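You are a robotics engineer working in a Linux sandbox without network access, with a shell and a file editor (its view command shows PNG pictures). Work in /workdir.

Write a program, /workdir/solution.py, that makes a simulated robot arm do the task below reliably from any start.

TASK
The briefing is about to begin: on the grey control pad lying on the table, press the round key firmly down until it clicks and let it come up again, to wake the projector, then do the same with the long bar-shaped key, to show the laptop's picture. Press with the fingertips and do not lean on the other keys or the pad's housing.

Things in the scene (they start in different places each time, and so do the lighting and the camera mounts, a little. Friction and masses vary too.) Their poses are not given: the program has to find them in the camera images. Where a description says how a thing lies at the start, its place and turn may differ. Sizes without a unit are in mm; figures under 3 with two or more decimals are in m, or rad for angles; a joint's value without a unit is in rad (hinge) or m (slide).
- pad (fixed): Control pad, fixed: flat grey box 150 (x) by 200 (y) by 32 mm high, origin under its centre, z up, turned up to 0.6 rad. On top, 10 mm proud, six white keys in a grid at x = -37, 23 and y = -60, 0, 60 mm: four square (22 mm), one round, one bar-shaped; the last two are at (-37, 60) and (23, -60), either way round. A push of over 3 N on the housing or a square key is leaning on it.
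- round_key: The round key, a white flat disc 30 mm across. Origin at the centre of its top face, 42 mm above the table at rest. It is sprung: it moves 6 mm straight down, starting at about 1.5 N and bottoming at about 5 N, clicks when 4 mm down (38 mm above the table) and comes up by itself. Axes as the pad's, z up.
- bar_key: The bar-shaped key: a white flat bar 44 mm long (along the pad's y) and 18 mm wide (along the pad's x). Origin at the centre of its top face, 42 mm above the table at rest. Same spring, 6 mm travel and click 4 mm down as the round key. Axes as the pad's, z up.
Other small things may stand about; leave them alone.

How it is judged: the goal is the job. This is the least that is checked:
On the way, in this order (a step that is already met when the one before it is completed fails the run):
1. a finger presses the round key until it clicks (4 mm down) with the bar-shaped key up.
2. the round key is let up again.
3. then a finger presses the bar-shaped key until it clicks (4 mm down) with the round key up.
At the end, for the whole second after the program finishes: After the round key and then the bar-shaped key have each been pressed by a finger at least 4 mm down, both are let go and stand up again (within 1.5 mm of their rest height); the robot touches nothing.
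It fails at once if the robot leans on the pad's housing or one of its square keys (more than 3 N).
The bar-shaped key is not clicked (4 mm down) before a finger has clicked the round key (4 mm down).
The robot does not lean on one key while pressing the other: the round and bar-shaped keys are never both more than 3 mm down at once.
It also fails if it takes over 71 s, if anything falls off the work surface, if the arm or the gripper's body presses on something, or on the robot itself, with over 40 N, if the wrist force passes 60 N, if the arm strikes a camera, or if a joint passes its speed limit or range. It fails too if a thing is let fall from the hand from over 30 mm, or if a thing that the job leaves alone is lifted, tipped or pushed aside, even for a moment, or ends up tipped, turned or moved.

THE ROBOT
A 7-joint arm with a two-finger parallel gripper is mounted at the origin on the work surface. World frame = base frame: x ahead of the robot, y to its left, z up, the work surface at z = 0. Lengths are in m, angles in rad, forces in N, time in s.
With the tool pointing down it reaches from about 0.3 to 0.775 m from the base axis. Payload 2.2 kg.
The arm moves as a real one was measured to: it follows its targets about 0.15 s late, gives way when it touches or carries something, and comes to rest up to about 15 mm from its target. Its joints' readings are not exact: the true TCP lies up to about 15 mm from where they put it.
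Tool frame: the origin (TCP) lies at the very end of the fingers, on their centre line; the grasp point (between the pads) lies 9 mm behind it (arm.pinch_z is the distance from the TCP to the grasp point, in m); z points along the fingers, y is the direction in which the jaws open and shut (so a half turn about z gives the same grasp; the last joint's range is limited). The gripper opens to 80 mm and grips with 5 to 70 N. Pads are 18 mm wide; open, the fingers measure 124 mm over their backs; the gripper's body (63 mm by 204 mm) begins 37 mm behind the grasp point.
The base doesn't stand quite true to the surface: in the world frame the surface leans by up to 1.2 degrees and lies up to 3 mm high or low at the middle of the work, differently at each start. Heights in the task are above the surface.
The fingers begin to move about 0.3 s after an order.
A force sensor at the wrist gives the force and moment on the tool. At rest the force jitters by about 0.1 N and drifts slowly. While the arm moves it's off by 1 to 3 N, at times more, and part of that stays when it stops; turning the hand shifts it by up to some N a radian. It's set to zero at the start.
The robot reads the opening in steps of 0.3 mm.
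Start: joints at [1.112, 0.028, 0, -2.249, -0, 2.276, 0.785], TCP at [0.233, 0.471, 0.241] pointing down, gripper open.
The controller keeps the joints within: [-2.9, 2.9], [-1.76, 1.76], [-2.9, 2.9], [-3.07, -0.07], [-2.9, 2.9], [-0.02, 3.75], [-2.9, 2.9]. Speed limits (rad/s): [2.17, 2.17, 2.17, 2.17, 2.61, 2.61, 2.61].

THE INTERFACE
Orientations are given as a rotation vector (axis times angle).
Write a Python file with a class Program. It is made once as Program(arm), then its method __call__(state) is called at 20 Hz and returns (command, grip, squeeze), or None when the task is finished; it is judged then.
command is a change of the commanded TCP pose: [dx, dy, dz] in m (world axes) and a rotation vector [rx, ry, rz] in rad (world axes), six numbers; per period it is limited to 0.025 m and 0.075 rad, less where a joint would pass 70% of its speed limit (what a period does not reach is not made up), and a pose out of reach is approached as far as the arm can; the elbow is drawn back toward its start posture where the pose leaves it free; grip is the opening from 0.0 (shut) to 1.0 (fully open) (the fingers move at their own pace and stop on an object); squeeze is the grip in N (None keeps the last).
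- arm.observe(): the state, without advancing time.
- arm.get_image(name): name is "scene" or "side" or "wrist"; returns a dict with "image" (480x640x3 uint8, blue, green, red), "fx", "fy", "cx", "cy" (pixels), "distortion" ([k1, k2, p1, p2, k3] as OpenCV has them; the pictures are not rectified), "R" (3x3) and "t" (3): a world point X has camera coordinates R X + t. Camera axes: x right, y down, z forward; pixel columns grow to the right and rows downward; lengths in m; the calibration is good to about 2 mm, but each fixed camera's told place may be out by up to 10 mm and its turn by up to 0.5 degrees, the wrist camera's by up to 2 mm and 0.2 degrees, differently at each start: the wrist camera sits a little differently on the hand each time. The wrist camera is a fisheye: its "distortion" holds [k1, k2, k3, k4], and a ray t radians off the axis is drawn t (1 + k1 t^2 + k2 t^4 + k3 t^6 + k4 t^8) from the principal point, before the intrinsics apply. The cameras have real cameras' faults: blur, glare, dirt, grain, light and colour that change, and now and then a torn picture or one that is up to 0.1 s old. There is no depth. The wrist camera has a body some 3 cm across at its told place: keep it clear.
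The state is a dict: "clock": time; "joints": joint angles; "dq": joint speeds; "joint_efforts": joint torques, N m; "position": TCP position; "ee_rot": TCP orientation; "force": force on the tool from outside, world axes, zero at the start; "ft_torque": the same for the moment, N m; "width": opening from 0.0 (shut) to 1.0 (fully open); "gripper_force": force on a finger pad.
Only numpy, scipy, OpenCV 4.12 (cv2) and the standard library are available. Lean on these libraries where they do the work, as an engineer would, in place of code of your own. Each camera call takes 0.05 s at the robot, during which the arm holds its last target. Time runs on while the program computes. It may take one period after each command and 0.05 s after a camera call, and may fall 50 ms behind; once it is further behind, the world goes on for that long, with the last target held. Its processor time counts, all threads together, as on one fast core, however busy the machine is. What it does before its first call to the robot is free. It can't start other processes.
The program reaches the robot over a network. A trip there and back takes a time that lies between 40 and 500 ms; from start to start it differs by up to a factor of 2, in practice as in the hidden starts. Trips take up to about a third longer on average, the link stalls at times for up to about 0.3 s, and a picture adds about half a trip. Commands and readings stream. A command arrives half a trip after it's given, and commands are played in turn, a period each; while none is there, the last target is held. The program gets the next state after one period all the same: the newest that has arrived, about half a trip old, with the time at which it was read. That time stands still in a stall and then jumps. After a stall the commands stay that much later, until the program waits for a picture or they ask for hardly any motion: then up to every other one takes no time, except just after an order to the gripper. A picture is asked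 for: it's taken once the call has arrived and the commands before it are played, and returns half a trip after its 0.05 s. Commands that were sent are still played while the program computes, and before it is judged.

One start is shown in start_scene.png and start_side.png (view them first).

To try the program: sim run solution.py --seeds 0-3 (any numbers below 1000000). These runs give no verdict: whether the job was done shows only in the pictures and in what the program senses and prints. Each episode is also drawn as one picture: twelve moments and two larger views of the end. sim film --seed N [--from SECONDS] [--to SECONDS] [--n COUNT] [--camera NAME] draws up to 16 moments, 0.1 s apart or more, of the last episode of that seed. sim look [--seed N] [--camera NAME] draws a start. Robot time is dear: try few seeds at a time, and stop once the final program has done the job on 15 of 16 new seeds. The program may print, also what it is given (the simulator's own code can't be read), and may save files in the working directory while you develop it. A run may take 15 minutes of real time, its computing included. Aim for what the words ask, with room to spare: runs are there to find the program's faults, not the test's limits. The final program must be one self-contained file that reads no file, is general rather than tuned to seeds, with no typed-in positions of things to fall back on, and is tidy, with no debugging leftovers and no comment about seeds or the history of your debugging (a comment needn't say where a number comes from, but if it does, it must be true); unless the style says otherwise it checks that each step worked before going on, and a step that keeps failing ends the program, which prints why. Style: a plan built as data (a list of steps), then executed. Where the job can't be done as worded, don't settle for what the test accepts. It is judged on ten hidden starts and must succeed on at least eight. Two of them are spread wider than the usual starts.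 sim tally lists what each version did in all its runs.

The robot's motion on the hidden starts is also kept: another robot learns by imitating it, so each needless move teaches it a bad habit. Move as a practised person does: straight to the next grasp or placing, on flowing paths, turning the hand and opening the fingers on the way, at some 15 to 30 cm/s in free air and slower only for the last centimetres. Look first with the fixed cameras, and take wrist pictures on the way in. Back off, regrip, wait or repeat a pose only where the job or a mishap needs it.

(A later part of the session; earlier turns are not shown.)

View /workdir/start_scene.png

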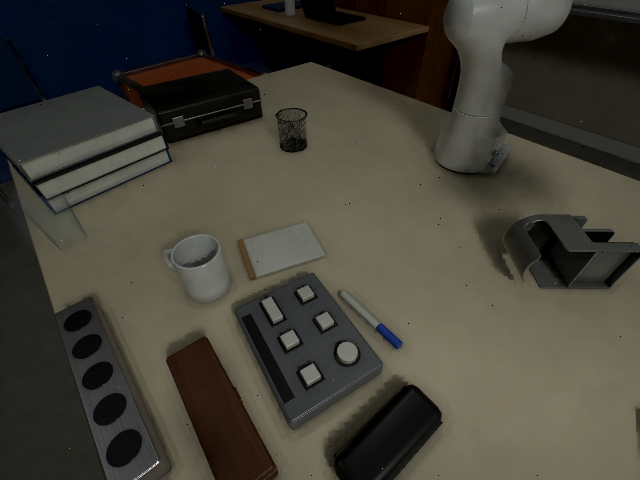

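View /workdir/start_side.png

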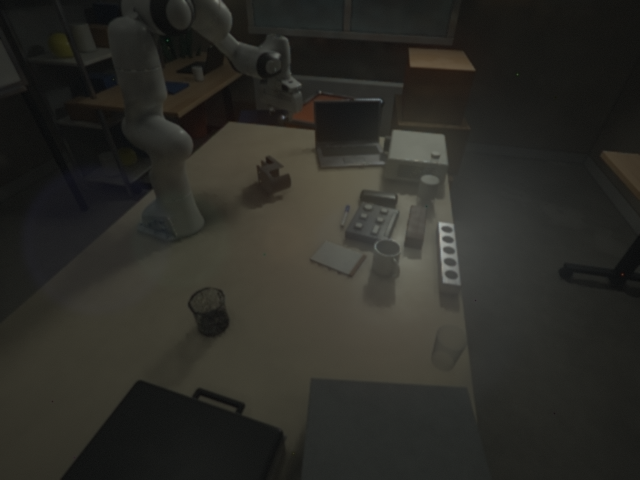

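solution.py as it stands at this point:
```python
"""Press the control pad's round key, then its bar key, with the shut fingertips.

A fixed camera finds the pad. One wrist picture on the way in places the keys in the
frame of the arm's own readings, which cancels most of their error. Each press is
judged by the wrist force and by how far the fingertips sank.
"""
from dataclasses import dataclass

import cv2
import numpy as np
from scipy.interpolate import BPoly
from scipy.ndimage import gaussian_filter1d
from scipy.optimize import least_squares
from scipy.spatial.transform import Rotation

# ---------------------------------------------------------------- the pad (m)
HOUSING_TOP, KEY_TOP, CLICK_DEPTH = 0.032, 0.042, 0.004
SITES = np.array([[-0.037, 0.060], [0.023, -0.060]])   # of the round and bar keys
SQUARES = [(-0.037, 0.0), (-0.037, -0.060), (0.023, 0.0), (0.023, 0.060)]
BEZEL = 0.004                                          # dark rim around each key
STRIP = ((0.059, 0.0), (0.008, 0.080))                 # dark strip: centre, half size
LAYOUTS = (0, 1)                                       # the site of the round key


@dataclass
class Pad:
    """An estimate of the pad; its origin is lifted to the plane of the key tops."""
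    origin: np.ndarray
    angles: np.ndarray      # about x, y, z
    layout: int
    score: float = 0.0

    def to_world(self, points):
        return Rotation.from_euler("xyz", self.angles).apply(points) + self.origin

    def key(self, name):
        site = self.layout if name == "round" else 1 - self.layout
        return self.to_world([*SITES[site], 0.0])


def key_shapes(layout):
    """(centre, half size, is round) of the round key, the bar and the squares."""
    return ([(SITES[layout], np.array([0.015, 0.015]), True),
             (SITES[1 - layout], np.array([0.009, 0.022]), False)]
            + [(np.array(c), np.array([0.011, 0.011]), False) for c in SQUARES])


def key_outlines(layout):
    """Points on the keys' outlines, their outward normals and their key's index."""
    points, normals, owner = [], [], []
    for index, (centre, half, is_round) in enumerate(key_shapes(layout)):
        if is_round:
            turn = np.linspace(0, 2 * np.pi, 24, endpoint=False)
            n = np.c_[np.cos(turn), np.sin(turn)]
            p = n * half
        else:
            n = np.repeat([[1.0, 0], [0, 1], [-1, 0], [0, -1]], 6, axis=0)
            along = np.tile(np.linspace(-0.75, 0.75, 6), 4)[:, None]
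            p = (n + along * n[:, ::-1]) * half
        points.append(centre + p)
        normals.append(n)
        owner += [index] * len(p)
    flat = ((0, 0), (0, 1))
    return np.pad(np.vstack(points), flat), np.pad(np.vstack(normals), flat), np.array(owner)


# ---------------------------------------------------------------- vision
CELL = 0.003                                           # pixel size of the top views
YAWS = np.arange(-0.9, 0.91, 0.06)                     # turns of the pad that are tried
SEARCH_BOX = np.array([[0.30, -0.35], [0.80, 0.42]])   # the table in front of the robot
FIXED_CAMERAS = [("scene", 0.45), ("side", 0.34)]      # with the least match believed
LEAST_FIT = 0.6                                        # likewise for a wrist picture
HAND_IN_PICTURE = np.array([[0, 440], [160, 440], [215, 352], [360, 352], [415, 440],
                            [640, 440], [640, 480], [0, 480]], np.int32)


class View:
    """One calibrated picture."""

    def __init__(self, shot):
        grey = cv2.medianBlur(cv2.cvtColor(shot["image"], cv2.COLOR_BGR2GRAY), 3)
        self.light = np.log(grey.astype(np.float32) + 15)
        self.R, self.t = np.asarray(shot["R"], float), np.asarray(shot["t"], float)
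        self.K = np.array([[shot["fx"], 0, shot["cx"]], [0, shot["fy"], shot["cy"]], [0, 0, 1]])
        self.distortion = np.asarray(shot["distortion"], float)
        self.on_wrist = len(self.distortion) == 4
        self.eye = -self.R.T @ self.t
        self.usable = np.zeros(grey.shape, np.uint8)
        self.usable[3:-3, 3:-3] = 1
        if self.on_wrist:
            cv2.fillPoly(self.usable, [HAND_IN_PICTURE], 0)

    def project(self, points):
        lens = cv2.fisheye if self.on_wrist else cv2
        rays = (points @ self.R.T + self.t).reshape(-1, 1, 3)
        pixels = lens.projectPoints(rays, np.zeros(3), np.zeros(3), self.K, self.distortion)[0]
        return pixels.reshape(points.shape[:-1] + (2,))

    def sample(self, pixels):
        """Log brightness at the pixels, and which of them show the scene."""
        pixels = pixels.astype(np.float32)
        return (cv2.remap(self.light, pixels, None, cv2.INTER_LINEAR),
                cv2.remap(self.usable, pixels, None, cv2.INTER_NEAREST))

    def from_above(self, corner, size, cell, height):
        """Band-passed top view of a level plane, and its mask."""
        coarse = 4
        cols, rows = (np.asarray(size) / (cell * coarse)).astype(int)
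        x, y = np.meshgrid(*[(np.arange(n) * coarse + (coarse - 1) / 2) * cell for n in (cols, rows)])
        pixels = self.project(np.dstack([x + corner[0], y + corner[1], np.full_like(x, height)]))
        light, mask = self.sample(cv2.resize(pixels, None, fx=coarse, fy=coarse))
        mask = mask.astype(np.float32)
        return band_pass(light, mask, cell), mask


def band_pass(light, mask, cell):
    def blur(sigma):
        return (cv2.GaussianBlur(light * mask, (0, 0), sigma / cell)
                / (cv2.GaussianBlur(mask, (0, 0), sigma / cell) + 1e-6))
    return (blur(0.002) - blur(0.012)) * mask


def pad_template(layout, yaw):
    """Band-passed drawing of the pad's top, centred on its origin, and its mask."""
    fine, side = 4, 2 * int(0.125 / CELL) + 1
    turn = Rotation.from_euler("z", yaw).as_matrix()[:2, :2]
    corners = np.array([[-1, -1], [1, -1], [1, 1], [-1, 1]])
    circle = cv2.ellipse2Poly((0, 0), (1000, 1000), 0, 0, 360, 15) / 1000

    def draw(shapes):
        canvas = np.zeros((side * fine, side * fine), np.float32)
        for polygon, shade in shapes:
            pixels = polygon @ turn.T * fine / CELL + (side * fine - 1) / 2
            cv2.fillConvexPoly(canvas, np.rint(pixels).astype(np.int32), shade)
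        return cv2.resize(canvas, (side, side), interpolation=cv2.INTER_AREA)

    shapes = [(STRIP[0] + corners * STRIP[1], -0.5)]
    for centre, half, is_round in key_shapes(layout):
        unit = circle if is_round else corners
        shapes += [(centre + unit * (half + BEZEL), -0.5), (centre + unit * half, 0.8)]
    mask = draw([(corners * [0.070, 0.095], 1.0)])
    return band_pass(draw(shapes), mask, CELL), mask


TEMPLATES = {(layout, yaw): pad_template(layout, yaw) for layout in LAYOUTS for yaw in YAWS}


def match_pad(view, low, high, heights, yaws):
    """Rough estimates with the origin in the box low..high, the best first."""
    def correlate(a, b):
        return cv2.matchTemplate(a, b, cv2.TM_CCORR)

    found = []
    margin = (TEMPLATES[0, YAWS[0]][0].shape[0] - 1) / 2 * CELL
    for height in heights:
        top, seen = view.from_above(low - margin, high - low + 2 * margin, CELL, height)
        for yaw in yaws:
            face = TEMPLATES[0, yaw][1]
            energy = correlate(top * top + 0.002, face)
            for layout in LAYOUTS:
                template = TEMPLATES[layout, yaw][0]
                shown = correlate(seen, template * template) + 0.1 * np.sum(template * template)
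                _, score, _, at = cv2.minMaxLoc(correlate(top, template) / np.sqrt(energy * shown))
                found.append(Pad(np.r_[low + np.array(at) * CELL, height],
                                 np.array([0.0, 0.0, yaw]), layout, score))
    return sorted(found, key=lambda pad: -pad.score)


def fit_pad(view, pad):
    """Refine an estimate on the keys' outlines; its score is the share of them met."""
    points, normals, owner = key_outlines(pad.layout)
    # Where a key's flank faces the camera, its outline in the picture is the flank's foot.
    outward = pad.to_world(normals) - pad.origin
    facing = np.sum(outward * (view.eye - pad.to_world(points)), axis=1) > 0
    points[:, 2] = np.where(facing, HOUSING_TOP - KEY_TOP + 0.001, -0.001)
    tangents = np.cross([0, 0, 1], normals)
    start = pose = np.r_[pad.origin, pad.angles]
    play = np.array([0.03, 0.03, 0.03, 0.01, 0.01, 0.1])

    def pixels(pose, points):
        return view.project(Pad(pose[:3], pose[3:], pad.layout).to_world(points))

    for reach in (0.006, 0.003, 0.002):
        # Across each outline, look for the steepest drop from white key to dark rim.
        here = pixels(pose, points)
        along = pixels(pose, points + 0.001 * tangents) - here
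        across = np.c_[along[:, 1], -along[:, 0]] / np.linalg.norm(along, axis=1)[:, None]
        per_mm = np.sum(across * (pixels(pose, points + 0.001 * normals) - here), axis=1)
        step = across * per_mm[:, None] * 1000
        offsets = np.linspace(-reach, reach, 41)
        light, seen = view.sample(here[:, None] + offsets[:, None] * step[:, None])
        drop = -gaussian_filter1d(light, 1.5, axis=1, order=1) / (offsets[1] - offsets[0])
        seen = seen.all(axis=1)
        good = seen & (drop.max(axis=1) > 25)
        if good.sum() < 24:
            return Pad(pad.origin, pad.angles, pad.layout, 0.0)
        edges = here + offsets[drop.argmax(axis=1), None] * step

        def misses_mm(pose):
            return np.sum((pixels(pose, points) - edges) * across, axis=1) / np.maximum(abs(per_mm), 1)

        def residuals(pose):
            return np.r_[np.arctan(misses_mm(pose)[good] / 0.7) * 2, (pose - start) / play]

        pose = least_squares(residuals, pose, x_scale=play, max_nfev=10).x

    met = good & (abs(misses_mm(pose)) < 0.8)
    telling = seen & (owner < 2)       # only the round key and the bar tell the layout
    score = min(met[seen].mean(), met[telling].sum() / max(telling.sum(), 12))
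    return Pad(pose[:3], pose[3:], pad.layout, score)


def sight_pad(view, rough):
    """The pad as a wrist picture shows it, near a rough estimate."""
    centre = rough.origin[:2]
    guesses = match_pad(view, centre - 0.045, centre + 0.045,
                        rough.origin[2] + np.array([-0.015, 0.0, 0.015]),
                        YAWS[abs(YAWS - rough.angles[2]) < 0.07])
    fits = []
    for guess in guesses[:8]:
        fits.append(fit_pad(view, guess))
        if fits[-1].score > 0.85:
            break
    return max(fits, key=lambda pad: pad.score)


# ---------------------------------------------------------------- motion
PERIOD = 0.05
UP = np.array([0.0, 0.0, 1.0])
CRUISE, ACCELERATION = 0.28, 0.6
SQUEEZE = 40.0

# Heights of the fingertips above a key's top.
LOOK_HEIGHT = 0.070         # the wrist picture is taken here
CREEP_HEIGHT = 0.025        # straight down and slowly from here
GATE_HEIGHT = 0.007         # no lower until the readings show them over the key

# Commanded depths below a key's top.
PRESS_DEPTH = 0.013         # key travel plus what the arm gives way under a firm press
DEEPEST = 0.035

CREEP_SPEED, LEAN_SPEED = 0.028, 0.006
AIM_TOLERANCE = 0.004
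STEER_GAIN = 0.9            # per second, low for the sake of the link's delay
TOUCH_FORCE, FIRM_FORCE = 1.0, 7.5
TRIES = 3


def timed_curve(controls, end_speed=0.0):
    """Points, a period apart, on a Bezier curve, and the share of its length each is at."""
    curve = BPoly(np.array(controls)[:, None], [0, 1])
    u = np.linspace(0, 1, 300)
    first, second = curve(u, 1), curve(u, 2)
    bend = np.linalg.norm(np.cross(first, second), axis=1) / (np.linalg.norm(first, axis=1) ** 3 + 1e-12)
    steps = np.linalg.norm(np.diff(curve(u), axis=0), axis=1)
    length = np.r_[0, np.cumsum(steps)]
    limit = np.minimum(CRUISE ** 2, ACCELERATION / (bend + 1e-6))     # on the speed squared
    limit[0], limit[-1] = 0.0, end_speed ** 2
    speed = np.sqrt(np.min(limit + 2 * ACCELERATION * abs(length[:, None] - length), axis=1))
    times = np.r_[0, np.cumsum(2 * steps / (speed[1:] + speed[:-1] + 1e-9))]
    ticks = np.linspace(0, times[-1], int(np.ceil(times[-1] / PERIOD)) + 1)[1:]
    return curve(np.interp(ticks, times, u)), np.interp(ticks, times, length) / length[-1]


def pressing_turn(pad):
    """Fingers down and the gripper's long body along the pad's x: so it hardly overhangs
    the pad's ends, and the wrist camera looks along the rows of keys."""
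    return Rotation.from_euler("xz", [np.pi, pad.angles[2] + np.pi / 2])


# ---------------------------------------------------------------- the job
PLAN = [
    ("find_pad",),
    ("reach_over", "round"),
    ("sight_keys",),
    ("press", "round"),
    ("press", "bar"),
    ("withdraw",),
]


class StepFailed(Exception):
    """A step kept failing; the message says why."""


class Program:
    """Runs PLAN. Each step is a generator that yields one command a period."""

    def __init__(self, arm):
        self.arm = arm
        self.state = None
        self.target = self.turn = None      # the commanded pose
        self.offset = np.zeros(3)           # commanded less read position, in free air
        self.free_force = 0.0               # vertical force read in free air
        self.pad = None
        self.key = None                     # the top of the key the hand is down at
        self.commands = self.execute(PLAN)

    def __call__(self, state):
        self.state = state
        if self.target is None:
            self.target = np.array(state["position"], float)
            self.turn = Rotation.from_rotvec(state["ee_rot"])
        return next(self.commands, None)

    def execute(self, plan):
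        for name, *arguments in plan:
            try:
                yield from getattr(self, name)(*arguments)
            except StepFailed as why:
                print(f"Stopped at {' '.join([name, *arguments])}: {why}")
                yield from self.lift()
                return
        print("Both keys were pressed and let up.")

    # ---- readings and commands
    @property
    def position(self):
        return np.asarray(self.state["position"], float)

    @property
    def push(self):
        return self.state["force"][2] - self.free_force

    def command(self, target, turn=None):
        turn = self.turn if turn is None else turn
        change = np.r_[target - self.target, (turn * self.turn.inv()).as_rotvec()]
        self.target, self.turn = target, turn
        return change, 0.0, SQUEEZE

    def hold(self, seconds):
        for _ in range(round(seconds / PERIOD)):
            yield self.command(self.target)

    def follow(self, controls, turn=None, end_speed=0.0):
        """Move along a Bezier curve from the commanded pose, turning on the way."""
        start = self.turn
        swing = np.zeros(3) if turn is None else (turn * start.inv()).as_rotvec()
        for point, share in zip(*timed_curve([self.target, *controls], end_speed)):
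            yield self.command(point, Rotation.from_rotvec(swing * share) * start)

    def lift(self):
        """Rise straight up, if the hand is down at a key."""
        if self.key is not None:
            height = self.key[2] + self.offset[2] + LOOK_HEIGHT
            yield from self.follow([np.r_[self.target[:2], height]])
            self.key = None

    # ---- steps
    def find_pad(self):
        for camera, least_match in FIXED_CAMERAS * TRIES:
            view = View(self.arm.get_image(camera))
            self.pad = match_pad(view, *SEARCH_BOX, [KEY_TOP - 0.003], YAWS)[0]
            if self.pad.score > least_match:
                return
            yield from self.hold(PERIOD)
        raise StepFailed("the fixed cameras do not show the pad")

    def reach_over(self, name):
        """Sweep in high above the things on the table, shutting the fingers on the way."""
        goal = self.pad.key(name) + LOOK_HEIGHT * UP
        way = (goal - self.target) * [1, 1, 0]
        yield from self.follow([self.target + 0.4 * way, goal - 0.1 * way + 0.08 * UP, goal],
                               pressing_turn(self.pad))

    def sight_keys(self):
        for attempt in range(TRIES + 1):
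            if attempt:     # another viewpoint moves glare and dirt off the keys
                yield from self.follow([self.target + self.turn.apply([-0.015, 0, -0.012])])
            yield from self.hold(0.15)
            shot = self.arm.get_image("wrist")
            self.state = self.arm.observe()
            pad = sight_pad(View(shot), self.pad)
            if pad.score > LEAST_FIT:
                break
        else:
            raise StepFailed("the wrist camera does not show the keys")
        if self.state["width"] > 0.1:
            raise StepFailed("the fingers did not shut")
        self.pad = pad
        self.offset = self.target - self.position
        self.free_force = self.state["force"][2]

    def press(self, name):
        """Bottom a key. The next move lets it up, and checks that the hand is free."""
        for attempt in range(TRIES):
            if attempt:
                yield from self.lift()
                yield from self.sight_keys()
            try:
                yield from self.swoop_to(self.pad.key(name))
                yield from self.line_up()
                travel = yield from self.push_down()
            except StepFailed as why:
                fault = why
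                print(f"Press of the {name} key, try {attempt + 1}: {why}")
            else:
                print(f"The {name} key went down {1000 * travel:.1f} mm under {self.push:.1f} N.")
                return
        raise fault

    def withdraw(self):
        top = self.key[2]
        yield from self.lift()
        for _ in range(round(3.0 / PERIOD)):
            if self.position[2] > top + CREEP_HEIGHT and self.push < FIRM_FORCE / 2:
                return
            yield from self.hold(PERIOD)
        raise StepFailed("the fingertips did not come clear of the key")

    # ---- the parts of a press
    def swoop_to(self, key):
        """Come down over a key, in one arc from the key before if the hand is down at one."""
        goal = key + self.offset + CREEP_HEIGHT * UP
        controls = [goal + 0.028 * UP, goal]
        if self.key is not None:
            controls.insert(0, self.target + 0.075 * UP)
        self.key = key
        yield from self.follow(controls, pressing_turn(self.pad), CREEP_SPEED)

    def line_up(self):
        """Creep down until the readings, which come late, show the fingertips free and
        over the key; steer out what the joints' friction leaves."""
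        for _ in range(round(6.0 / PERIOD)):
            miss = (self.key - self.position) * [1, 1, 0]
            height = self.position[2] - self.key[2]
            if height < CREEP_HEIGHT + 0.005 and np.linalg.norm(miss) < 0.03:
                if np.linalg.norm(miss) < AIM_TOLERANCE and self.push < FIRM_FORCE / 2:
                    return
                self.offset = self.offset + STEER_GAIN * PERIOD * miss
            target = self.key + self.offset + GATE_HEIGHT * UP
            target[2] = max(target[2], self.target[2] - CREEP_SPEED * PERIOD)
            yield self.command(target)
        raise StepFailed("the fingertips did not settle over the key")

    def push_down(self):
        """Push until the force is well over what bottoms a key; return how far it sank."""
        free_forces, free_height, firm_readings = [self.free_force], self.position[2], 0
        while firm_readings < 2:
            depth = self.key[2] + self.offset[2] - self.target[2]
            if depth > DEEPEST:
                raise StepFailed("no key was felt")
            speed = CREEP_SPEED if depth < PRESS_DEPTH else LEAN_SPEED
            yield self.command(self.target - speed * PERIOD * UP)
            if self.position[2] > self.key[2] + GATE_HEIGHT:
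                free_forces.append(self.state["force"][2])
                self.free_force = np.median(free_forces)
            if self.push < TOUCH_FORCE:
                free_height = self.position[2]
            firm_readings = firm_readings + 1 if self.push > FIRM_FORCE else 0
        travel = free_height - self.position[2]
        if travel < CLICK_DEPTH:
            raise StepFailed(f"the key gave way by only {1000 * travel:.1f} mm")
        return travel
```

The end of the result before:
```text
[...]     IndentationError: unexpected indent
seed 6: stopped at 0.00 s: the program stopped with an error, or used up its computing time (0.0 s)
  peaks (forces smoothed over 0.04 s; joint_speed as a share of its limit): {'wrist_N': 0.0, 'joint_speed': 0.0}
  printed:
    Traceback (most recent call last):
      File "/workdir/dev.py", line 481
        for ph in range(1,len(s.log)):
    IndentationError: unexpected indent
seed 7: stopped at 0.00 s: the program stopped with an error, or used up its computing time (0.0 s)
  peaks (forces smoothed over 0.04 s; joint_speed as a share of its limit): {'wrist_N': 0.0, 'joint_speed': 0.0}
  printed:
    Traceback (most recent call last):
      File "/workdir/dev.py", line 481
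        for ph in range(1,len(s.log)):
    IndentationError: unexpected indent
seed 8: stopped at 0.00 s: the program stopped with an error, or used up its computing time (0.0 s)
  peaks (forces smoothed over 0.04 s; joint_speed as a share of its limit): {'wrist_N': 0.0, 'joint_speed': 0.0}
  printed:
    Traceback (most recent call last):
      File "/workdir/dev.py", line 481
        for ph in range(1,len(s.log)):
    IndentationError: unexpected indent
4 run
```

```bash
cd /workdir; python3 - <<'E'
t=open('tail.txt').read().replace("        return r\n","")+"        return r\n"
open('tail.txt','w').write(t)
E
cat solution.py tail.txt > dev.py; wc -l solution.py; python3 -c "import dev" && sim run dev.py --seeds 5-8 | grep -v drawn
```

```text
454 solution.py
seed 5: ran (12.49 s, 0.19 s of it while the program computed)
  peaks (forces smoothed over 0.04 s; joint_speed as a share of its limit): {'wrist_N': 17.41, 'joint_speed': 0.27}
  printed:
    The round key went down 7.0 mm under 11.3 N.
    The bar key went down 6.9 mm under 10.7 N.
    Both keys were pressed and let up.
    data/r_1799222556458697241.pkl L 0 [0.541 0.155 0.05 ] [ 0.01  0.   -0.28] fit 0.99 ['scene', 'wrist']
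    miss [-2.3 -0.2] max 2.4 z -5.4 Fz 16.1 n 26
    miss [-2.7  1.8] max 3.3 z -6.6 Fz 12.9 n 27
    line periods 28
seed 6: ran (13.72 s, 0.21 s of it while the program computed)
  peaks (forces smoothed over 0.04 s; joint_speed as a share of its limit): {'wrist_N': 15.78, 'joint_speed': 0.29}
  printed:
    The round key went down 7.3 mm under 9.2 N.
    The bar key went down 6.3 mm under 7.8 N.
    Both keys were pressed and let up.
    data/r_1799222558409966146.pkl L 0 [0.645 0.029 0.053] [-0.02  0.01 -0.17] fit 0.96 ['scene', 'wrist']
    miss [-2.9  0.6] max 3.1 z -7.5 Fz 14.2 n 24
    miss [-3.1  2. ] max 3.7 z -9.8 Fz 10.9 n 30
    line periods 26
seed 7: ran (12.39 s, 0.2 s of it while the program computed)
  peaks (forces smoothed over 0.04 s; joint_speed as a share of its limit): {'wrist_N': 16.35, 'joint_speed': 0.25}
  printed:
    The round key went down 7.3 mm under 11.4 N.
    The bar key went down 6.1 mm under 10.8 N.
    Both keys were pressed and let up.
    data/r_1799222556378909200.pkl L 1 [0.6   0.164 0.053] [ 0.01 -0.01 -0.35] fit 0.94 ['scene', 'wrist']
    miss [-2.9  0.9] max 3.1 z -6.5 Fz 15.0 n 23
    miss [-3.1  0.5] max 3.2 z -4.5 Fz 11.7 n 23
    line periods 25
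seed 8: ran (13.37 s, 0.16 s of it while the program computed)
  peaks (forces smoothed over 0.04 s; joint_speed as a share of its limit): {'wrist_N': 17.12, 'joint_speed': 0.44}
  printed:
    The round key went down 9.0 mm under 10.8 N.
    The bar key went down 7.0 mm under 7.6 N.
    Both keys were pressed and let up.
    data/r_1799222556610578898.pkl L 0 [0.595 0.085 0.049] [-0.02  0.01  0.32] fit 0.95 ['scene', 'wrist']
    miss [-2.9 -0.1] max 3.0 z -6.9 Fz 15.7 n 27
    miss [-3.4  1.5] max 3.7 z -7.8 Fz 9.1 n 27
    line periods 28
4 run
```

```bash
cd /workdir; python3 - <<'E'
v=open('solution.py').read()
v=v.replace("AIM_TOLERANCE = 0.004\n","AIM_TOLERANCE = 0.004\nCREEP_TRAIL = np.array([0.0025, 0.0, 0.0])     # creeping down, the arm falls this short\n")
v=v.replace("self.offset = self.target - self.position\n","self.offset = self.target - self.position + CREEP_TRAIL\n")
open('solution.py','w').write(v)
E
cat solution.py tail.txt > dev.py; python3 -c "import dev" && sim run dev.py --seeds 100-107 | grep -v "drawn\|Both\|printed"
```

```text
seed 100: ran (11.47 s, 0.15 s of it while the program computed)
  peaks (forces smoothed over 0.04 s; joint_speed as a share of its limit): {'wrist_N': 18.46, 'joint_speed': 0.24}
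    The round key went down 8.6 mm under 12.8 N.
    The bar key went down 7.0 mm under 10.4 N.
    data/r_1799222592904206258.pkl L 0 [0.489 0.133 0.048] [-0.01 -0.01 -0.57] fit 0.94 ['scene', 'wrist']
    miss [0.2 0.1] max 1.5 z -5.9 Fz 17.0 n 23
    miss [0.3 1.9] max 1.9 z -8.1 Fz 13.2 n 21
    line periods 19
seed 101: ran (14.22 s, 0.23 s of it while the program computed)
  peaks (forces smoothed over 0.04 s; joint_speed as a share of its limit): {'wrist_N': 16.16, 'joint_speed': 0.38}
    The round key went down 6.9 mm under 11.6 N.
    The bar key went down 8.9 mm under 10.3 N.
    data/r_1799222595125998084.pkl L 1 [ 0.53  -0.143  0.048] [-0.02 -0.02  0.09] fit 0.98 ['scene', 'wrist']
    miss [0.1 1.6] max 1.6 z -6.5 Fz 14.8 n 24
    miss [ 0.9 -0.3] max 2.1 z -6.7 Fz 11.7 n 29
    line periods 25
seed 102: ran (12.94 s, 0.17 s of it while the program computed)
  peaks (forces smoothed over 0.04 s; joint_speed as a share of its limit): {'wrist_N': 19.05, 'joint_speed': 0.3}
    The round key went down 7.0 mm under 14.8 N.
    The bar key went down 7.4 mm under 13.1 N.
    data/r_1799222594603803741.pkl L 1 [0.535 0.119 0.045] [ 0.01 -0.01 -0.26] fit 0.88 ['scene', 'wrist']
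    miss [-0.2  0.9] max 1.3 z -4.1 Fz 17.7 n 28
    miss [-0.2  0. ] max 0.8 z -2.9 Fz 15.0 n 27
    line periods 28
seed 103: ran (12.52 s, 0.13 s of it while the program computed)
  peaks (forces smoothed over 0.04 s; joint_speed as a share of its limit): {'wrist_N': 16.57, 'joint_speed': 0.46}
    The round key went down 7.4 mm under 13.3 N.
    The bar key went down 6.2 mm under 9.3 N.
    data/r_1799222594177287412.pkl L 0 [ 0.577 -0.06   0.046] [-0.02 -0.    0.41] fit 0.99 ['scene', 'wrist']
    miss [0.3 1.3] max 1.9 z -6.2 Fz 15.3 n 24
    miss [0.5 1.9] max 2.0 z -6.4 Fz 12.4 n 24
    line periods 23
seed 104: ran (14.29 s, 0.14 s of it while the program computed)
  peaks (forces smoothed over 0.04 s; joint_speed as a share of its limit): {'wrist_N': 18.14, 'joint_speed': 0.25}
    The round key went down 6.6 mm under 10.8 N.
    The bar key went down 6.3 mm under 8.0 N.
    data/r_1799222609014191078.pkl L 0 [0.556 0.075 0.05 ] [-0.    0.01 -0.47] fit 0.99 ['scene', 'wrist']
    miss [-0.9  0.9] max 1.3 z -7.0 Fz 16.7 n 31
    miss [-0.7  2.2] max 2.3 z -8.4 Fz 12.9 n 33
    line periods 32
seed 105: ran (13.27 s, 0.15 s of it while the program computed)
  peaks (forces smoothed over 0.04 s; joint_speed as a share of its limit): {'wrist_N': 15.2, 'joint_speed': 0.3}
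    The round key went down 7.6 mm under 13.1 N.
    The bar key went down 7.2 mm under 10.6 N.
    data/r_1799222611740134960.pkl L 1 [0.657 0.217 0.051] [-0.01 -0.   -0.01] fit 0.88 ['scene', 'wrist']
    miss [-1.6  0.1] max 1.7 z -6.5 Fz 13.5 n 26
    miss [0.9 1. ] max 1.5 z -4.7 Fz 12.0 n 29
    line periods 28
seed 106: ran (12.36 s, 0.24 s of it while the program computed)
  peaks (forces smoothed over 0.04 s; joint_speed as a share of its limit): {'wrist_N': 16.91, 'joint_speed': 0.39}
    The round key went down 7.3 mm under 12.5 N.
    The bar key went down 7.5 mm under 10.7 N.
    data/r_1799222610603028947.pkl L 0 [ 0.517 -0.045  0.047] [ 0.   -0.   -0.07] fit 0.97 ['scene', 'wrist']
    miss [0.1 1.1] max 1.2 z -6.8 Fz 15.8 n 23
    miss [0.1 2.6] max 2.7 z -6.9 Fz 13.8 n 23
    line periods 22
seed 107: ran (13.02 s, 0.16 s of it while the program computed)
  peaks (forces smoothed over 0.04 s; joint_speed as a share of its limit): {'wrist_N': 16.62, 'joint_speed': 0.38}
    The round key went down 6.6 mm under 11.3 N.
    The bar key went down 7.3 mm under 11.9 N.
    data/r_1799222612753636816.pkl L 1 [ 0.56  -0.026  0.047] [-0.02  0.01  0.26] fit 0.97 ['scene', 'wrist']
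    miss [-0.3  1. ] max 1.1 z -5.5 Fz 15.2 n 24
    miss [ 0.7 -0.3] max 1.3 z -5.2 Fz 12.7 n 24
    line periods 25
8 run
```

```bash
cd /workdir; sim film --seed 107 --from 5.5 --to 11 --n 4 --camera side; sim film --seed 103 --from 9.3 --to 10.3 --n 4 --camera scene;  ls -t pics | head -12
```

```text
picture: /workdir/pics/part_1_107.png
picture: /workdir/pics/part_2_103.png
part_2_103.png
part_1_107.png
film_34_107.png
film_34_106.png
film_34_105.png
film_34_104.png
film_34_103.png
film_34_102.png
film_34_101.png
film_34_100.png
film_26_8.png
film_26_7.png
```

View /workdir/pics/part_2_103.png

View /workdir/pics/part_1_107.png

View /workdir/pics/film_34_105.png

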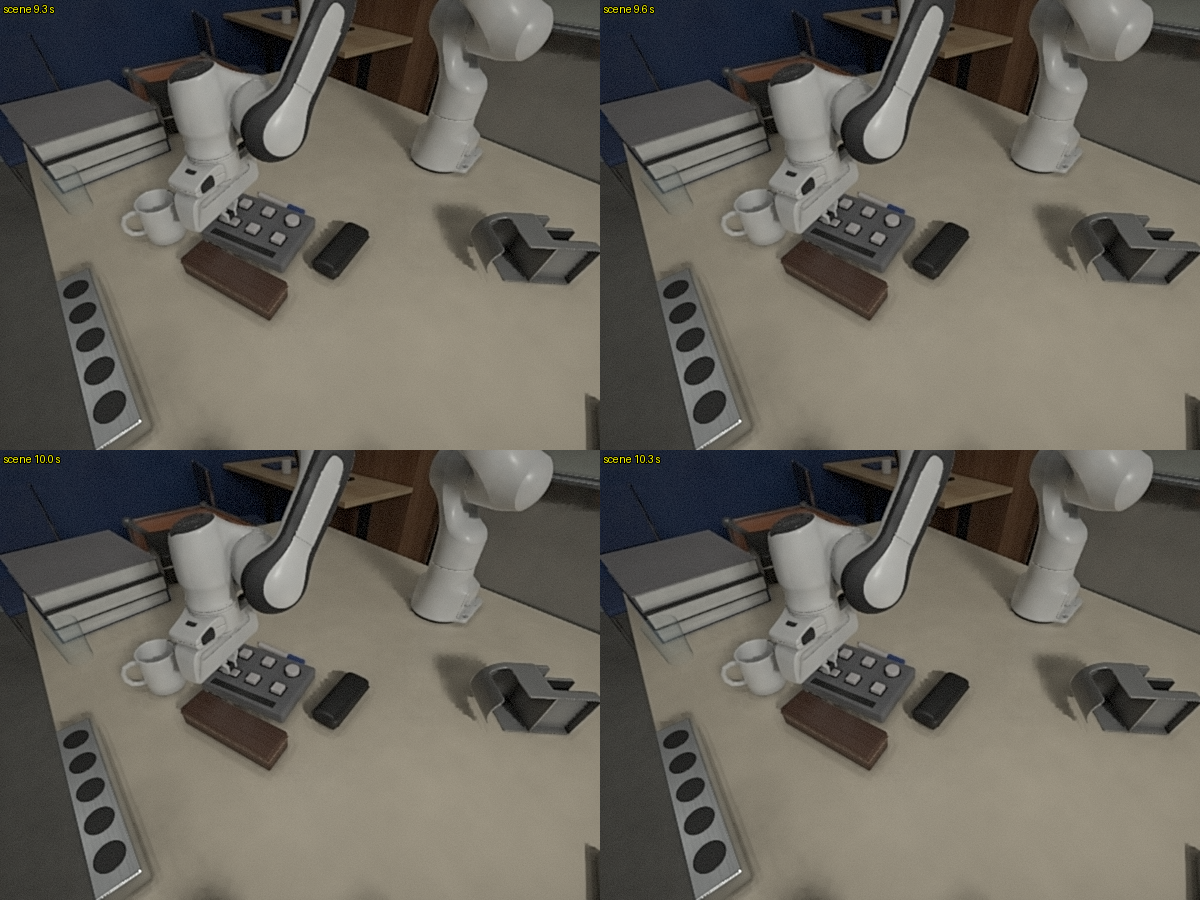

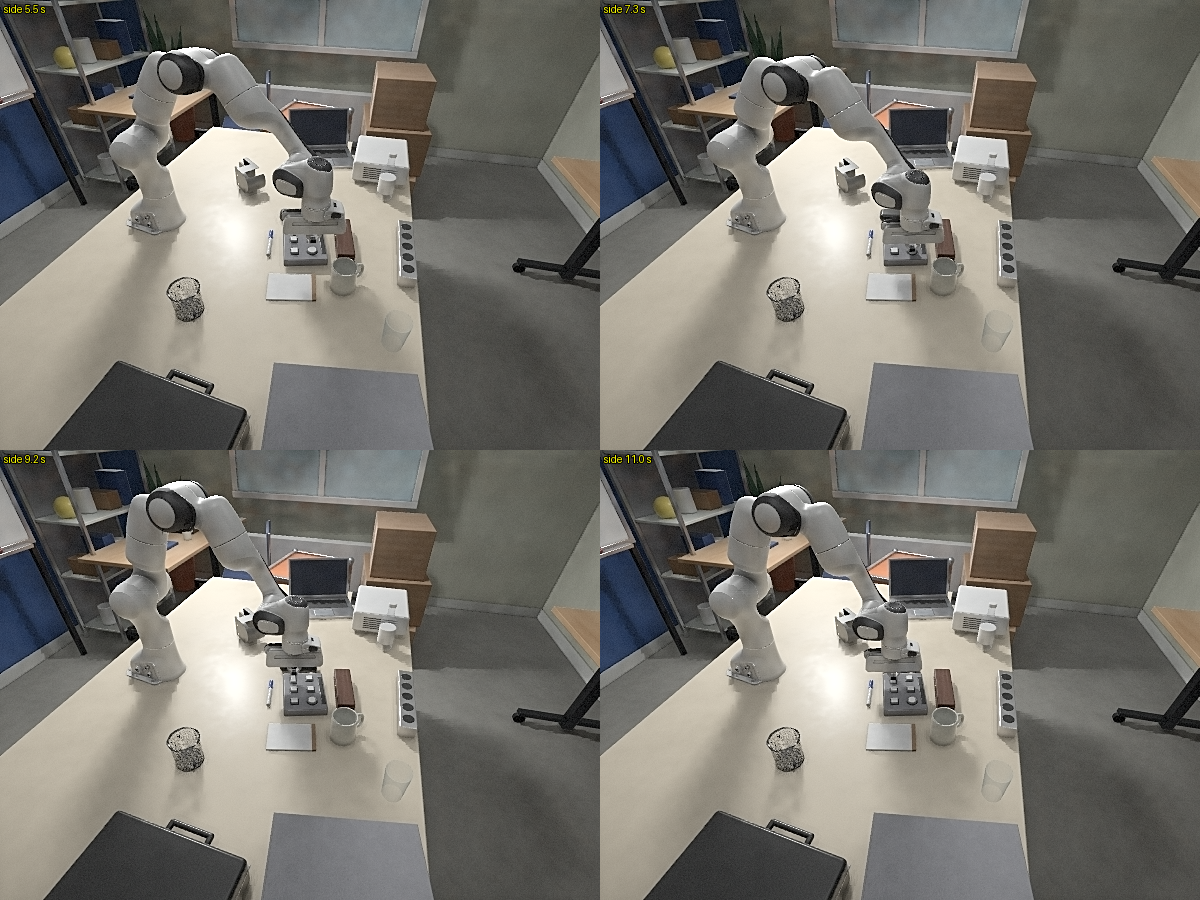

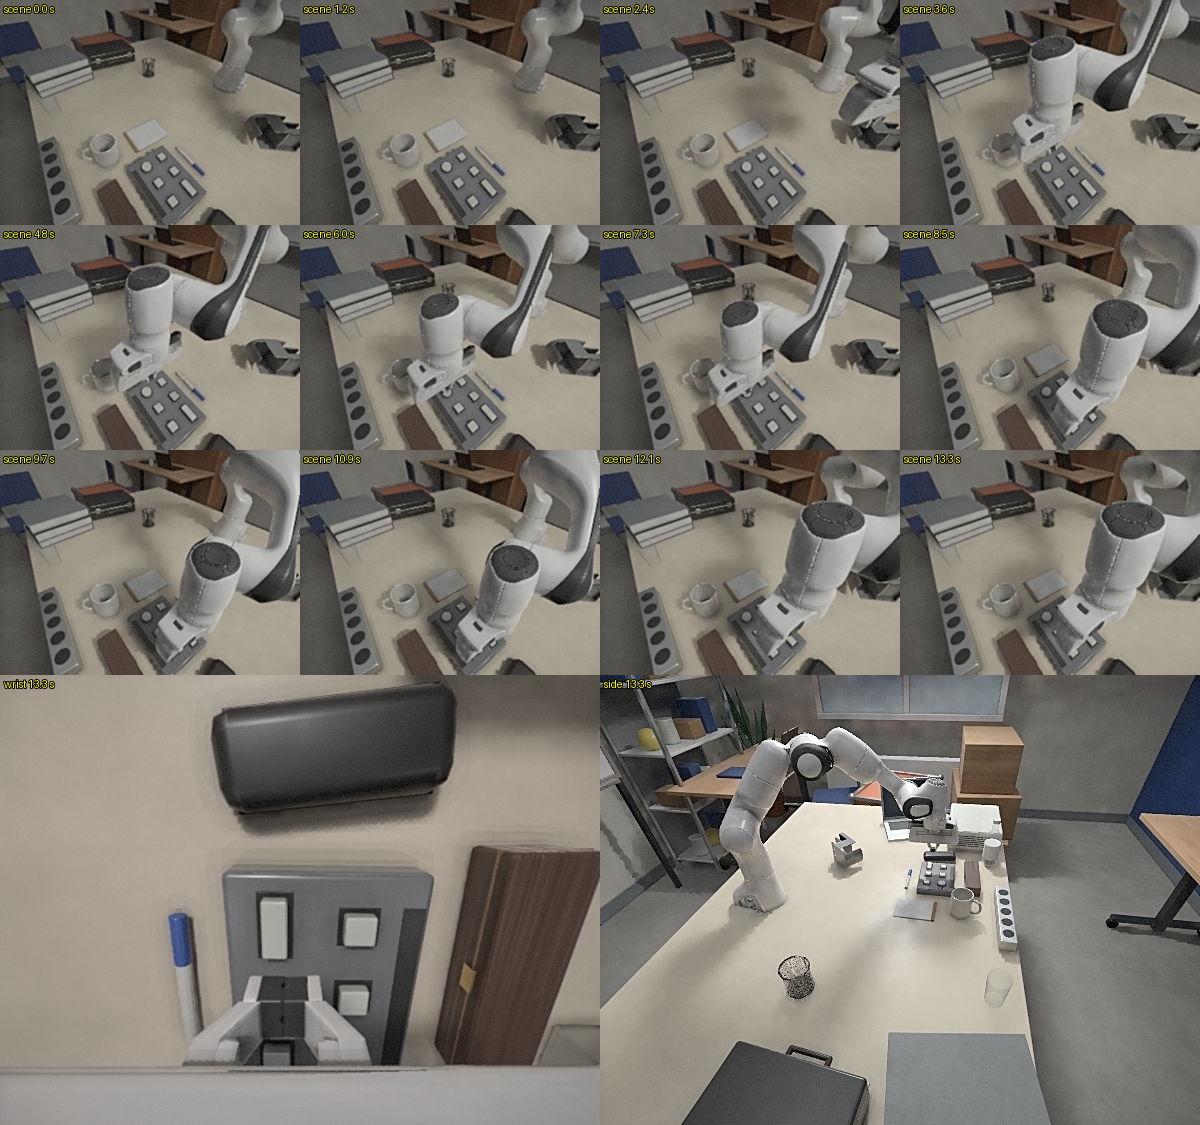

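```bash
cd /workdir; cat solution.py > fault.py; cat >> fault.py <<'E'
_P=Program;_s=sight_pad;n=[0]
def sight_pad(v,r):
    p=_s(v,r);n[0]+=1;print('sight',p.layout,round(p.score,2))
    if n[0]==1:p.score=0
    return p
class Program(_P):
    k=0
    def find_pad(s):
        yield from super().find_pad();s.pad.layout=1-s.pad.layout;print('rough layout flipped to',s.pad.layout)
    def push_down(s):
        t=yield from super().push_down();s.k+=1
        print('miss',((s.position-s.key)*1e3).round(1))
        if s.k==2: raise StepFailed('injected')
        return t
E
sim run fault.py --seeds 9-9; sed -n 1,40p solution.py; sed -n '/- motion/,/def press(/p' solution.py
```

```text
seed 9: ran (21.28 s, 0.28 s of it while the program computed)
  peaks (forces smoothed over 0.04 s; joint_speed as a share of its limit): {'wrist_N': 11.86, 'joint_speed': 0.44}
  printed:
    rough layout flipped to 1
    sight 0 0.87
    sight 0 0.93
    miss [-4.5 -2.1 -7.1]
    The round key went down 6.2 mm under 8.2 N.
    miss [-5.  -0.4 -6.8]
    Press of the bar key, try 1: injected
    sight 0 0.95
    miss [-1.5 -0.2 -6.9]
    The bar key went down 7.3 mm under 8.7 N.
    Both keys were pressed and let up.
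seed 9 drawn, picture: /workdir/pics/film_35_9.png
1 run
"""Press the control pad's round key, then its bar key, with the shut fingertips.

A fixed camera finds the pad. One wrist picture on the way in places the keys in the
frame of the arm's own readings, which cancels most of their error. Each press is
judged by the wrist force and by how far the fingertips sank.
"""
from dataclasses import dataclass

import cv2
import numpy as np
from scipy.interpolate import BPoly
from scipy.ndimage import gaussian_filter1d
from scipy.optimize import least_squares
from scipy.spatial.transform import Rotation

# ---------------------------------------------------------------- the pad (m)
HOUSING_TOP, KEY_TOP, CLICK_DEPTH = 0.032, 0.042, 0.004
SITES = np.array([[-0.037, 0.060], [0.023, -0.060]])   # of the round and bar keys
SQUARES = [(-0.037, 0.0), (-0.037, -0.060), (0.023, 0.0), (0.023, 0.060)]
BEZEL = 0.004                                          # dark rim around each key
STRIP = ((0.059, 0.0), (0.008, 0.080))                 # dark strip: centre, half size
LAYOUTS = (0, 1)                                       # the site of the round key


@dataclass
class Pad:
    """An estimate of the pad; its origin is lifted to the plane of the key tops."""
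    origin: np.ndarray
    angles: np.ndarray      # about x, y, z
    layout: int
    score: float = 0.0

    def to_world(self, points):
        return Rotation.from_euler("xyz", self.angles).apply(points) + self.origin

    def key(self, name):
        site = self.layout if name == "round" else 1 - self.layout
        return self.to_world([*SITES[site], 0.0])


# ---------------------------------------------------------------- motion
PERIOD = 0.05
UP = np.array([0.0, 0.0, 1.0])
CRUISE, ACCELERATION = 0.28, 0.6
SQUEEZE = 40.0

# Heights of the fingertips above a key's top.
LOOK_HEIGHT = 0.070         # the wrist picture is taken here
CREEP_HEIGHT = 0.025        # straight down and slowly from here
GATE_HEIGHT = 0.007         # no lower until the readings show them over the key

# Commanded depths below a key's top.
PRESS_DEPTH = 0.013         # key travel plus what the arm gives way under a firm press
DEEPEST = 0.035

CREEP_SPEED, LEAN_SPEED = 0.028, 0.006
AIM_TOLERANCE = 0.004
CREEP_TRAIL = np.array([0.0025, 0.0, 0.0])     # creeping down, the arm falls this short
STEER_GAIN = 0.9            # per second, low for the sake of the link's delay
TOUCH_FORCE, FIRM_FORCE = 1.0, 7.5
TRIES = 3


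def timed_curve(controls, end_speed=0.0):
    """Points, a period apart, on a Bezier curve, and the share of its length each is at."""
    curve = BPoly(np.array(controls)[:, None], [0, 1])
    u = np.linspace(0, 1, 300)
    first, second = curve(u, 1), curve(u, 2)
    bend = np.linalg.norm(np.cross(first, second), axis=1) / (np.linalg.norm(first, axis=1) ** 3 + 1e-12)
    steps = np.linalg.norm(np.diff(curve(u), axis=0), axis=1)
    length = np.r_[0, np.cumsum(steps)]
    limit = np.minimum(CRUISE ** 2, ACCELERATION / (bend + 1e-6))     # on the speed squared
    limit[0], limit[-1] = 0.0, end_speed ** 2
    speed = np.sqrt(np.min(limit + 2 * ACCELERATION * abs(length[:, None] - length), axis=1))
    times = np.r_[0, np.cumsum(2 * steps / (speed[1:] + speed[:-1] + 1e-9))]
    ticks = np.linspace(0, times[-1], int(np.ceil(times[-1] / PERIOD)) + 1)[1:]
    return curve(np.interp(ticks, times, u)), np.interp(ticks, times, length) / length[-1]


def pressing_turn(pad):
    """Fingers down and the gripper's long body along the pad's x: so it hardly overhangs
    the pad's ends, and the wrist camera looks along the rows of keys."""
    return Rotation.from_euler("xz", [np.pi, pad.angles[2] + np.pi / 2])


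# ---------------------------------------------------------------- the job
PLAN = [
    ("find_pad",),
    ("reach_over", "round"),
    ("sight_keys",),
    ("press", "round"),
    ("press", "bar"),
    ("withdraw",),
]


class StepFailed(Exception):
    """A step kept failing; the message says why."""


class Program:
    """Runs PLAN. Each step is a generator that yields one command a period."""

    def __init__(self, arm):
        self.arm = arm
        self.state = None
        self.target = self.turn = None      # the commanded pose
        self.offset = np.zeros(3)           # commanded less read position, in free air
        self.free_force = 0.0               # vertical force read in free air
        self.pad = None
        self.key = None                     # the top of the key the hand is down at
        self.commands = self.execute(PLAN)

    def __call__(self, state):
        self.state = state
        if self.target is None:
            self.target = np.array(state["position"], float)
            self.turn = Rotation.from_rotvec(state["ee_rot"])
        return next(self.commands, None)

    def execute(self, plan):
        for name, *arguments in plan:
            try:
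                yield from getattr(self, name)(*arguments)
            except StepFailed as why:
                print(f"Stopped at {' '.join([name, *arguments])}: {why}")
                yield from self.lift()
                return
        print("Both keys were pressed and let up.")

    # ---- readings and commands
    @property
    def position(self):
        return np.asarray(self.state["position"], float)

    @property
    def push(self):
        return self.state["force"][2] - self.free_force

    def command(self, target, turn=None):
        turn = self.turn if turn is None else turn
        change = np.r_[target - self.target, (turn * self.turn.inv()).as_rotvec()]
        self.target, self.turn = target, turn
        return change, 0.0, SQUEEZE

    def hold(self, seconds):
        for _ in range(round(seconds / PERIOD)):
            yield self.command(self.target)

    def follow(self, controls, turn=None, end_speed=0.0):
        """Move along a Bezier curve from the commanded pose, turning on the way."""
        start = self.turn
        swing = np.zeros(3) if turn is None else (turn * start.inv()).as_rotvec()
        for point, share in zip(*timed_curve([self.target, *controls], end_speed)):
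            yield self.command(point, Rotation.from_rotvec(swing * share) * start)

    def lift(self):
        """Rise straight up, if the hand is down at a key."""
        if self.key is not None:
            height = self.key[2] + self.offset[2] + LOOK_HEIGHT
            yield from self.follow([np.r_[self.target[:2], height]])
            self.key = None

    # ---- steps
    def find_pad(self):
        for camera, least_match in FIXED_CAMERAS * TRIES:
            view = View(self.arm.get_image(camera))
            self.pad = match_pad(view, *SEARCH_BOX, [KEY_TOP - 0.003], YAWS)[0]
            if self.pad.score > least_match:
                return
            yield from self.hold(PERIOD)
        raise StepFailed("the fixed cameras do not show the pad")

    def reach_over(self, name):
        """Sweep in high above the things on the table, shutting the fingers on the way."""
        goal = self.pad.key(name) + LOOK_HEIGHT * UP
        way = (goal - self.target) * [1, 1, 0]
        yield from self.follow([self.target + 0.4 * way, goal - 0.1 * way + 0.08 * UP, goal],
                               pressing_turn(self.pad))

    def sight_keys(self):
        for attempt in range(TRIES + 1):
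            if attempt:     # another viewpoint moves glare and dirt off the keys
                yield from self.follow([self.target + self.turn.apply([-0.015, 0, -0.012])])
            yield from self.hold(0.15)
            shot = self.arm.get_image("wrist")
            self.state = self.arm.observe()
            pad = sight_pad(View(shot), self.pad)
            if pad.score > LEAST_FIT:
                break
        else:
            raise StepFailed("the wrist camera does not show the keys")
        if self.state["width"] > 0.1:
            raise StepFailed("the fingers did not shut")
        self.pad = pad
        self.offset = self.target - self.position + CREEP_TRAIL
        self.free_force = self.state["force"][2]

    def press(self, name):
```

```bash
cd /workdir; python3 - <<'E'
import pickle,glob,numpy as np
for f in sorted(glob.glob('data/r_*'))[-8:]:
    log,pics,_=pickle.load(open(f,'rb'))
    t=np.array([l[0]['clock'] for l in log]);w=np.array([l[0]['width'] for l in log]);P=np.array([l[0]['position'] for l in log])
    v=np.linalg.norm(P[4:]-P[:-4],axis=1)/np.maximum(t[4:]-t[:-4],.05)
    print('shut at %.2f'%t[np.argmax(w<.1)],'picture back at %.2f'%t[pics[1][2]+1],'peak speed %.2f'%v.max())
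E
sim run solution.py --seeds 200-207 | grep -v "drawn\|printed"
```

```text
shut at 1.88 picture back at 3.23 peak speed 0.30
shut at 1.76 picture back at 3.91 peak speed 0.32
shut at 2.09 picture back at 4.06 peak speed 0.29
shut at 2.27 picture back at 5.00 peak speed 0.30
shut at 2.33 picture back at 3.99 peak speed 0.30
shut at 2.07 picture back at 4.07 peak speed 0.30
shut at 2.22 picture back at 4.31 peak speed 0.29
shut at 2.02 picture back at 4.53 peak speed 0.30
seed 200: ran (13.82 s, 0.33 s of it while the program computed)
  peaks (forces smoothed over 0.04 s; joint_speed as a share of its limit): {'wrist_N': 17.45, 'joint_speed': 0.26}
    The round key went down 6.7 mm under 10.3 N.
    The bar key went down 7.2 mm under 8.7 N.
    Both keys were pressed and let up.
seed 201: ran (14.03 s, 0.25 s of it while the program computed)
  peaks (forces smoothed over 0.04 s; joint_speed as a share of its limit): {'wrist_N': 18.19, 'joint_speed': 0.34}
    The round key went down 6.3 mm under 11.3 N.
    The bar key went down 6.4 mm under 9.5 N.
    Both keys were pressed and let up.
seed 202: ran (13.56 s, 0.25 s of it while the program computed)
  peaks (forces smoothed over 0.04 s; joint_speed as a share of its limit): {'wrist_N': 17.63, 'joint_speed': 0.4}
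    The round key went down 8.5 mm under 13.6 N.
    The bar key went down 6.5 mm under 12.3 N.
    Both keys were pressed and let up.
seed 203: ran (13.89 s, 0.23 s of it while the program computed)
  peaks (forces smoothed over 0.04 s; joint_speed as a share of its limit): {'wrist_N': 19.34, 'joint_speed': 0.26}
    The round key went down 7.7 mm under 13.2 N.
    The bar key went down 6.1 mm under 11.3 N.
    Both keys were pressed and let up.
seed 204: ran (12.1 s, 0.2 s of it while the program computed)
  peaks (forces smoothed over 0.04 s; joint_speed as a share of its limit): {'wrist_N': 16.52, 'joint_speed': 0.28}
    The round key went down 7.4 mm under 12.0 N.
    The bar key went down 7.1 mm under 8.5 N.
    Both keys were pressed and let up.
seed 205: ran (13.42 s, 0.17 s of it while the program computed)
  peaks (forces smoothed over 0.04 s; joint_speed as a share of its limit): {'wrist_N': 16.14, 'joint_speed': 0.26}
    The round key went down 7.2 mm under 10.1 N.
    The bar key went down 6.3 mm under 7.7 N.
    Both keys were pressed and let up.
seed 206: ran (12.22 s, 0.2 s of it while the program computed)
  peaks (forces smoothed over 0.04 s; joint_speed as a share of its limit): {'wrist_N': 17.99, 'joint_speed': 0.31}
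    The round key went down 6.9 mm under 13.5 N.
    The bar key went down 7.0 mm under 13.1 N.
    Both keys were pressed and let up.
seed 207: ran (13.74 s, 0.26 s of it while the program computed)
  peaks (forces smoothed over 0.04 s; joint_speed as a share of its limit): {'wrist_N': 17.21, 'joint_speed': 0.42}
    The round key went down 6.5 mm under 13.0 N.
    The bar key went down 7.2 mm under 13.5 N.
    Both keys were pressed and let up.
8 run
```

```bash
cd /workdir; python3 - <<'E'
import cv2,glob,numpy as np
o=[]
for s in range(200,208):
    im=cv2.imread(glob.glob(f'pics/film_*_{s}.png')[0])
    o.append(np.hstack([im[:225,:300],im[450:675,900:],cv2.resize(im[675:,:600],(300,225))]))
cv2.imwrite('m.png',np.hstack([np.vstack(o[:4]),np.vstack(o[4:])]))
E
sim tally; grep -n "open(\|pickle\|seed\|dbg" solution.py
```

View /workdir/m.png

```text
version 1, grab.py: 1 runs, on seeds 0; peak wrist force 0 N, highest fall 0 mm, largest shift of a thing to be left alone 0 mm
version 2, grab.py: 12 runs, on seeds 0-11; peak wrist force 0 N, highest fall 0 mm, largest shift of a thing to be left alone 0 mm
version 3, probe.py: 3 runs, on seeds 0-2; peak wrist force 2 N, highest fall 0 mm, largest shift of a thing to be left alone 0 mm
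version 4, dev.py: 2 runs, on seeds 0-1; peak wrist force 19 N, highest fall 0 mm, largest shift of a thing to be left alone 0 mm
version 5, dev.py: 4 runs, on seeds 5-8; peak wrist force 0 N, highest fall 0 mm, largest shift of a thing to be left alone 0 mm
version 6, dev.py: 4 runs, on seeds 5-8; peak wrist force 17 N, highest fall 0 mm, largest shift of a thing to be left alone 0 mm
version 7, dev.py: 8 runs, on seeds 100-107; peak wrist force 19 N, highest fall 0 mm, largest shift of a thing to be left alone 0 mm
version 8, fault.py: 1 runs, on seeds 9; peak wrist force 12 N, highest fall 0 mm, largest shift of a thing to be left alone 0 mm
version 9, solution.py as it stands: 8 runs, on seeds 200-207; peak wrist force 19 N, highest fall 0 mm, largest shift of a thing to be left alone 0 mm
```

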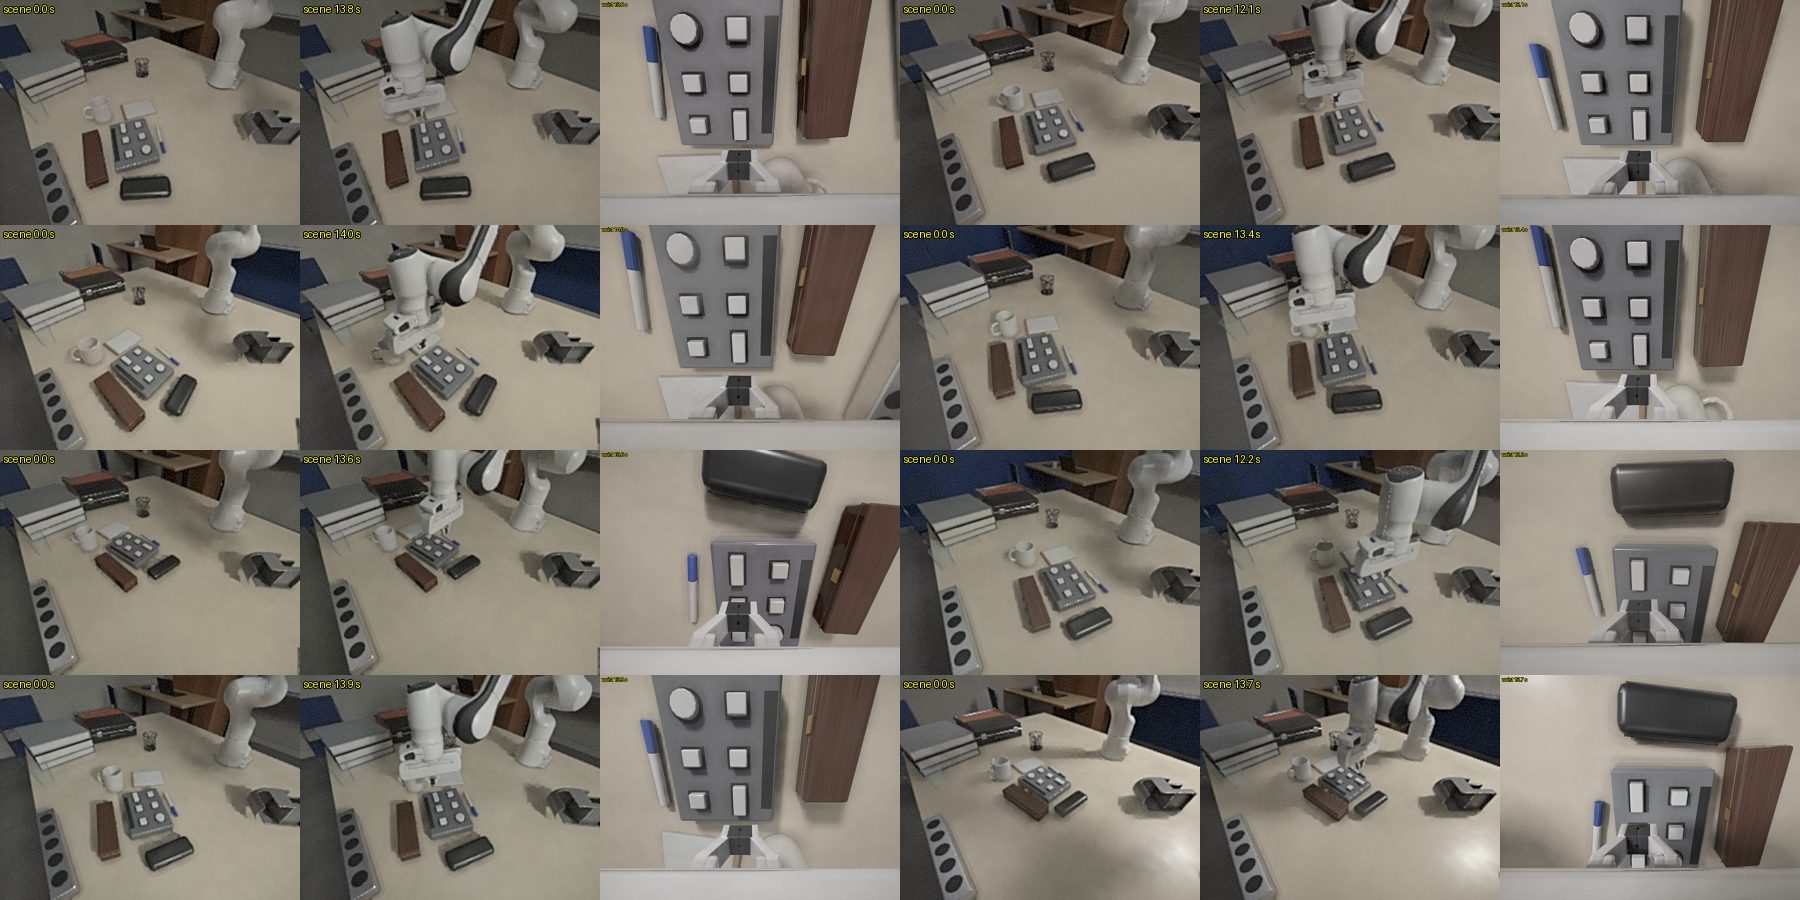

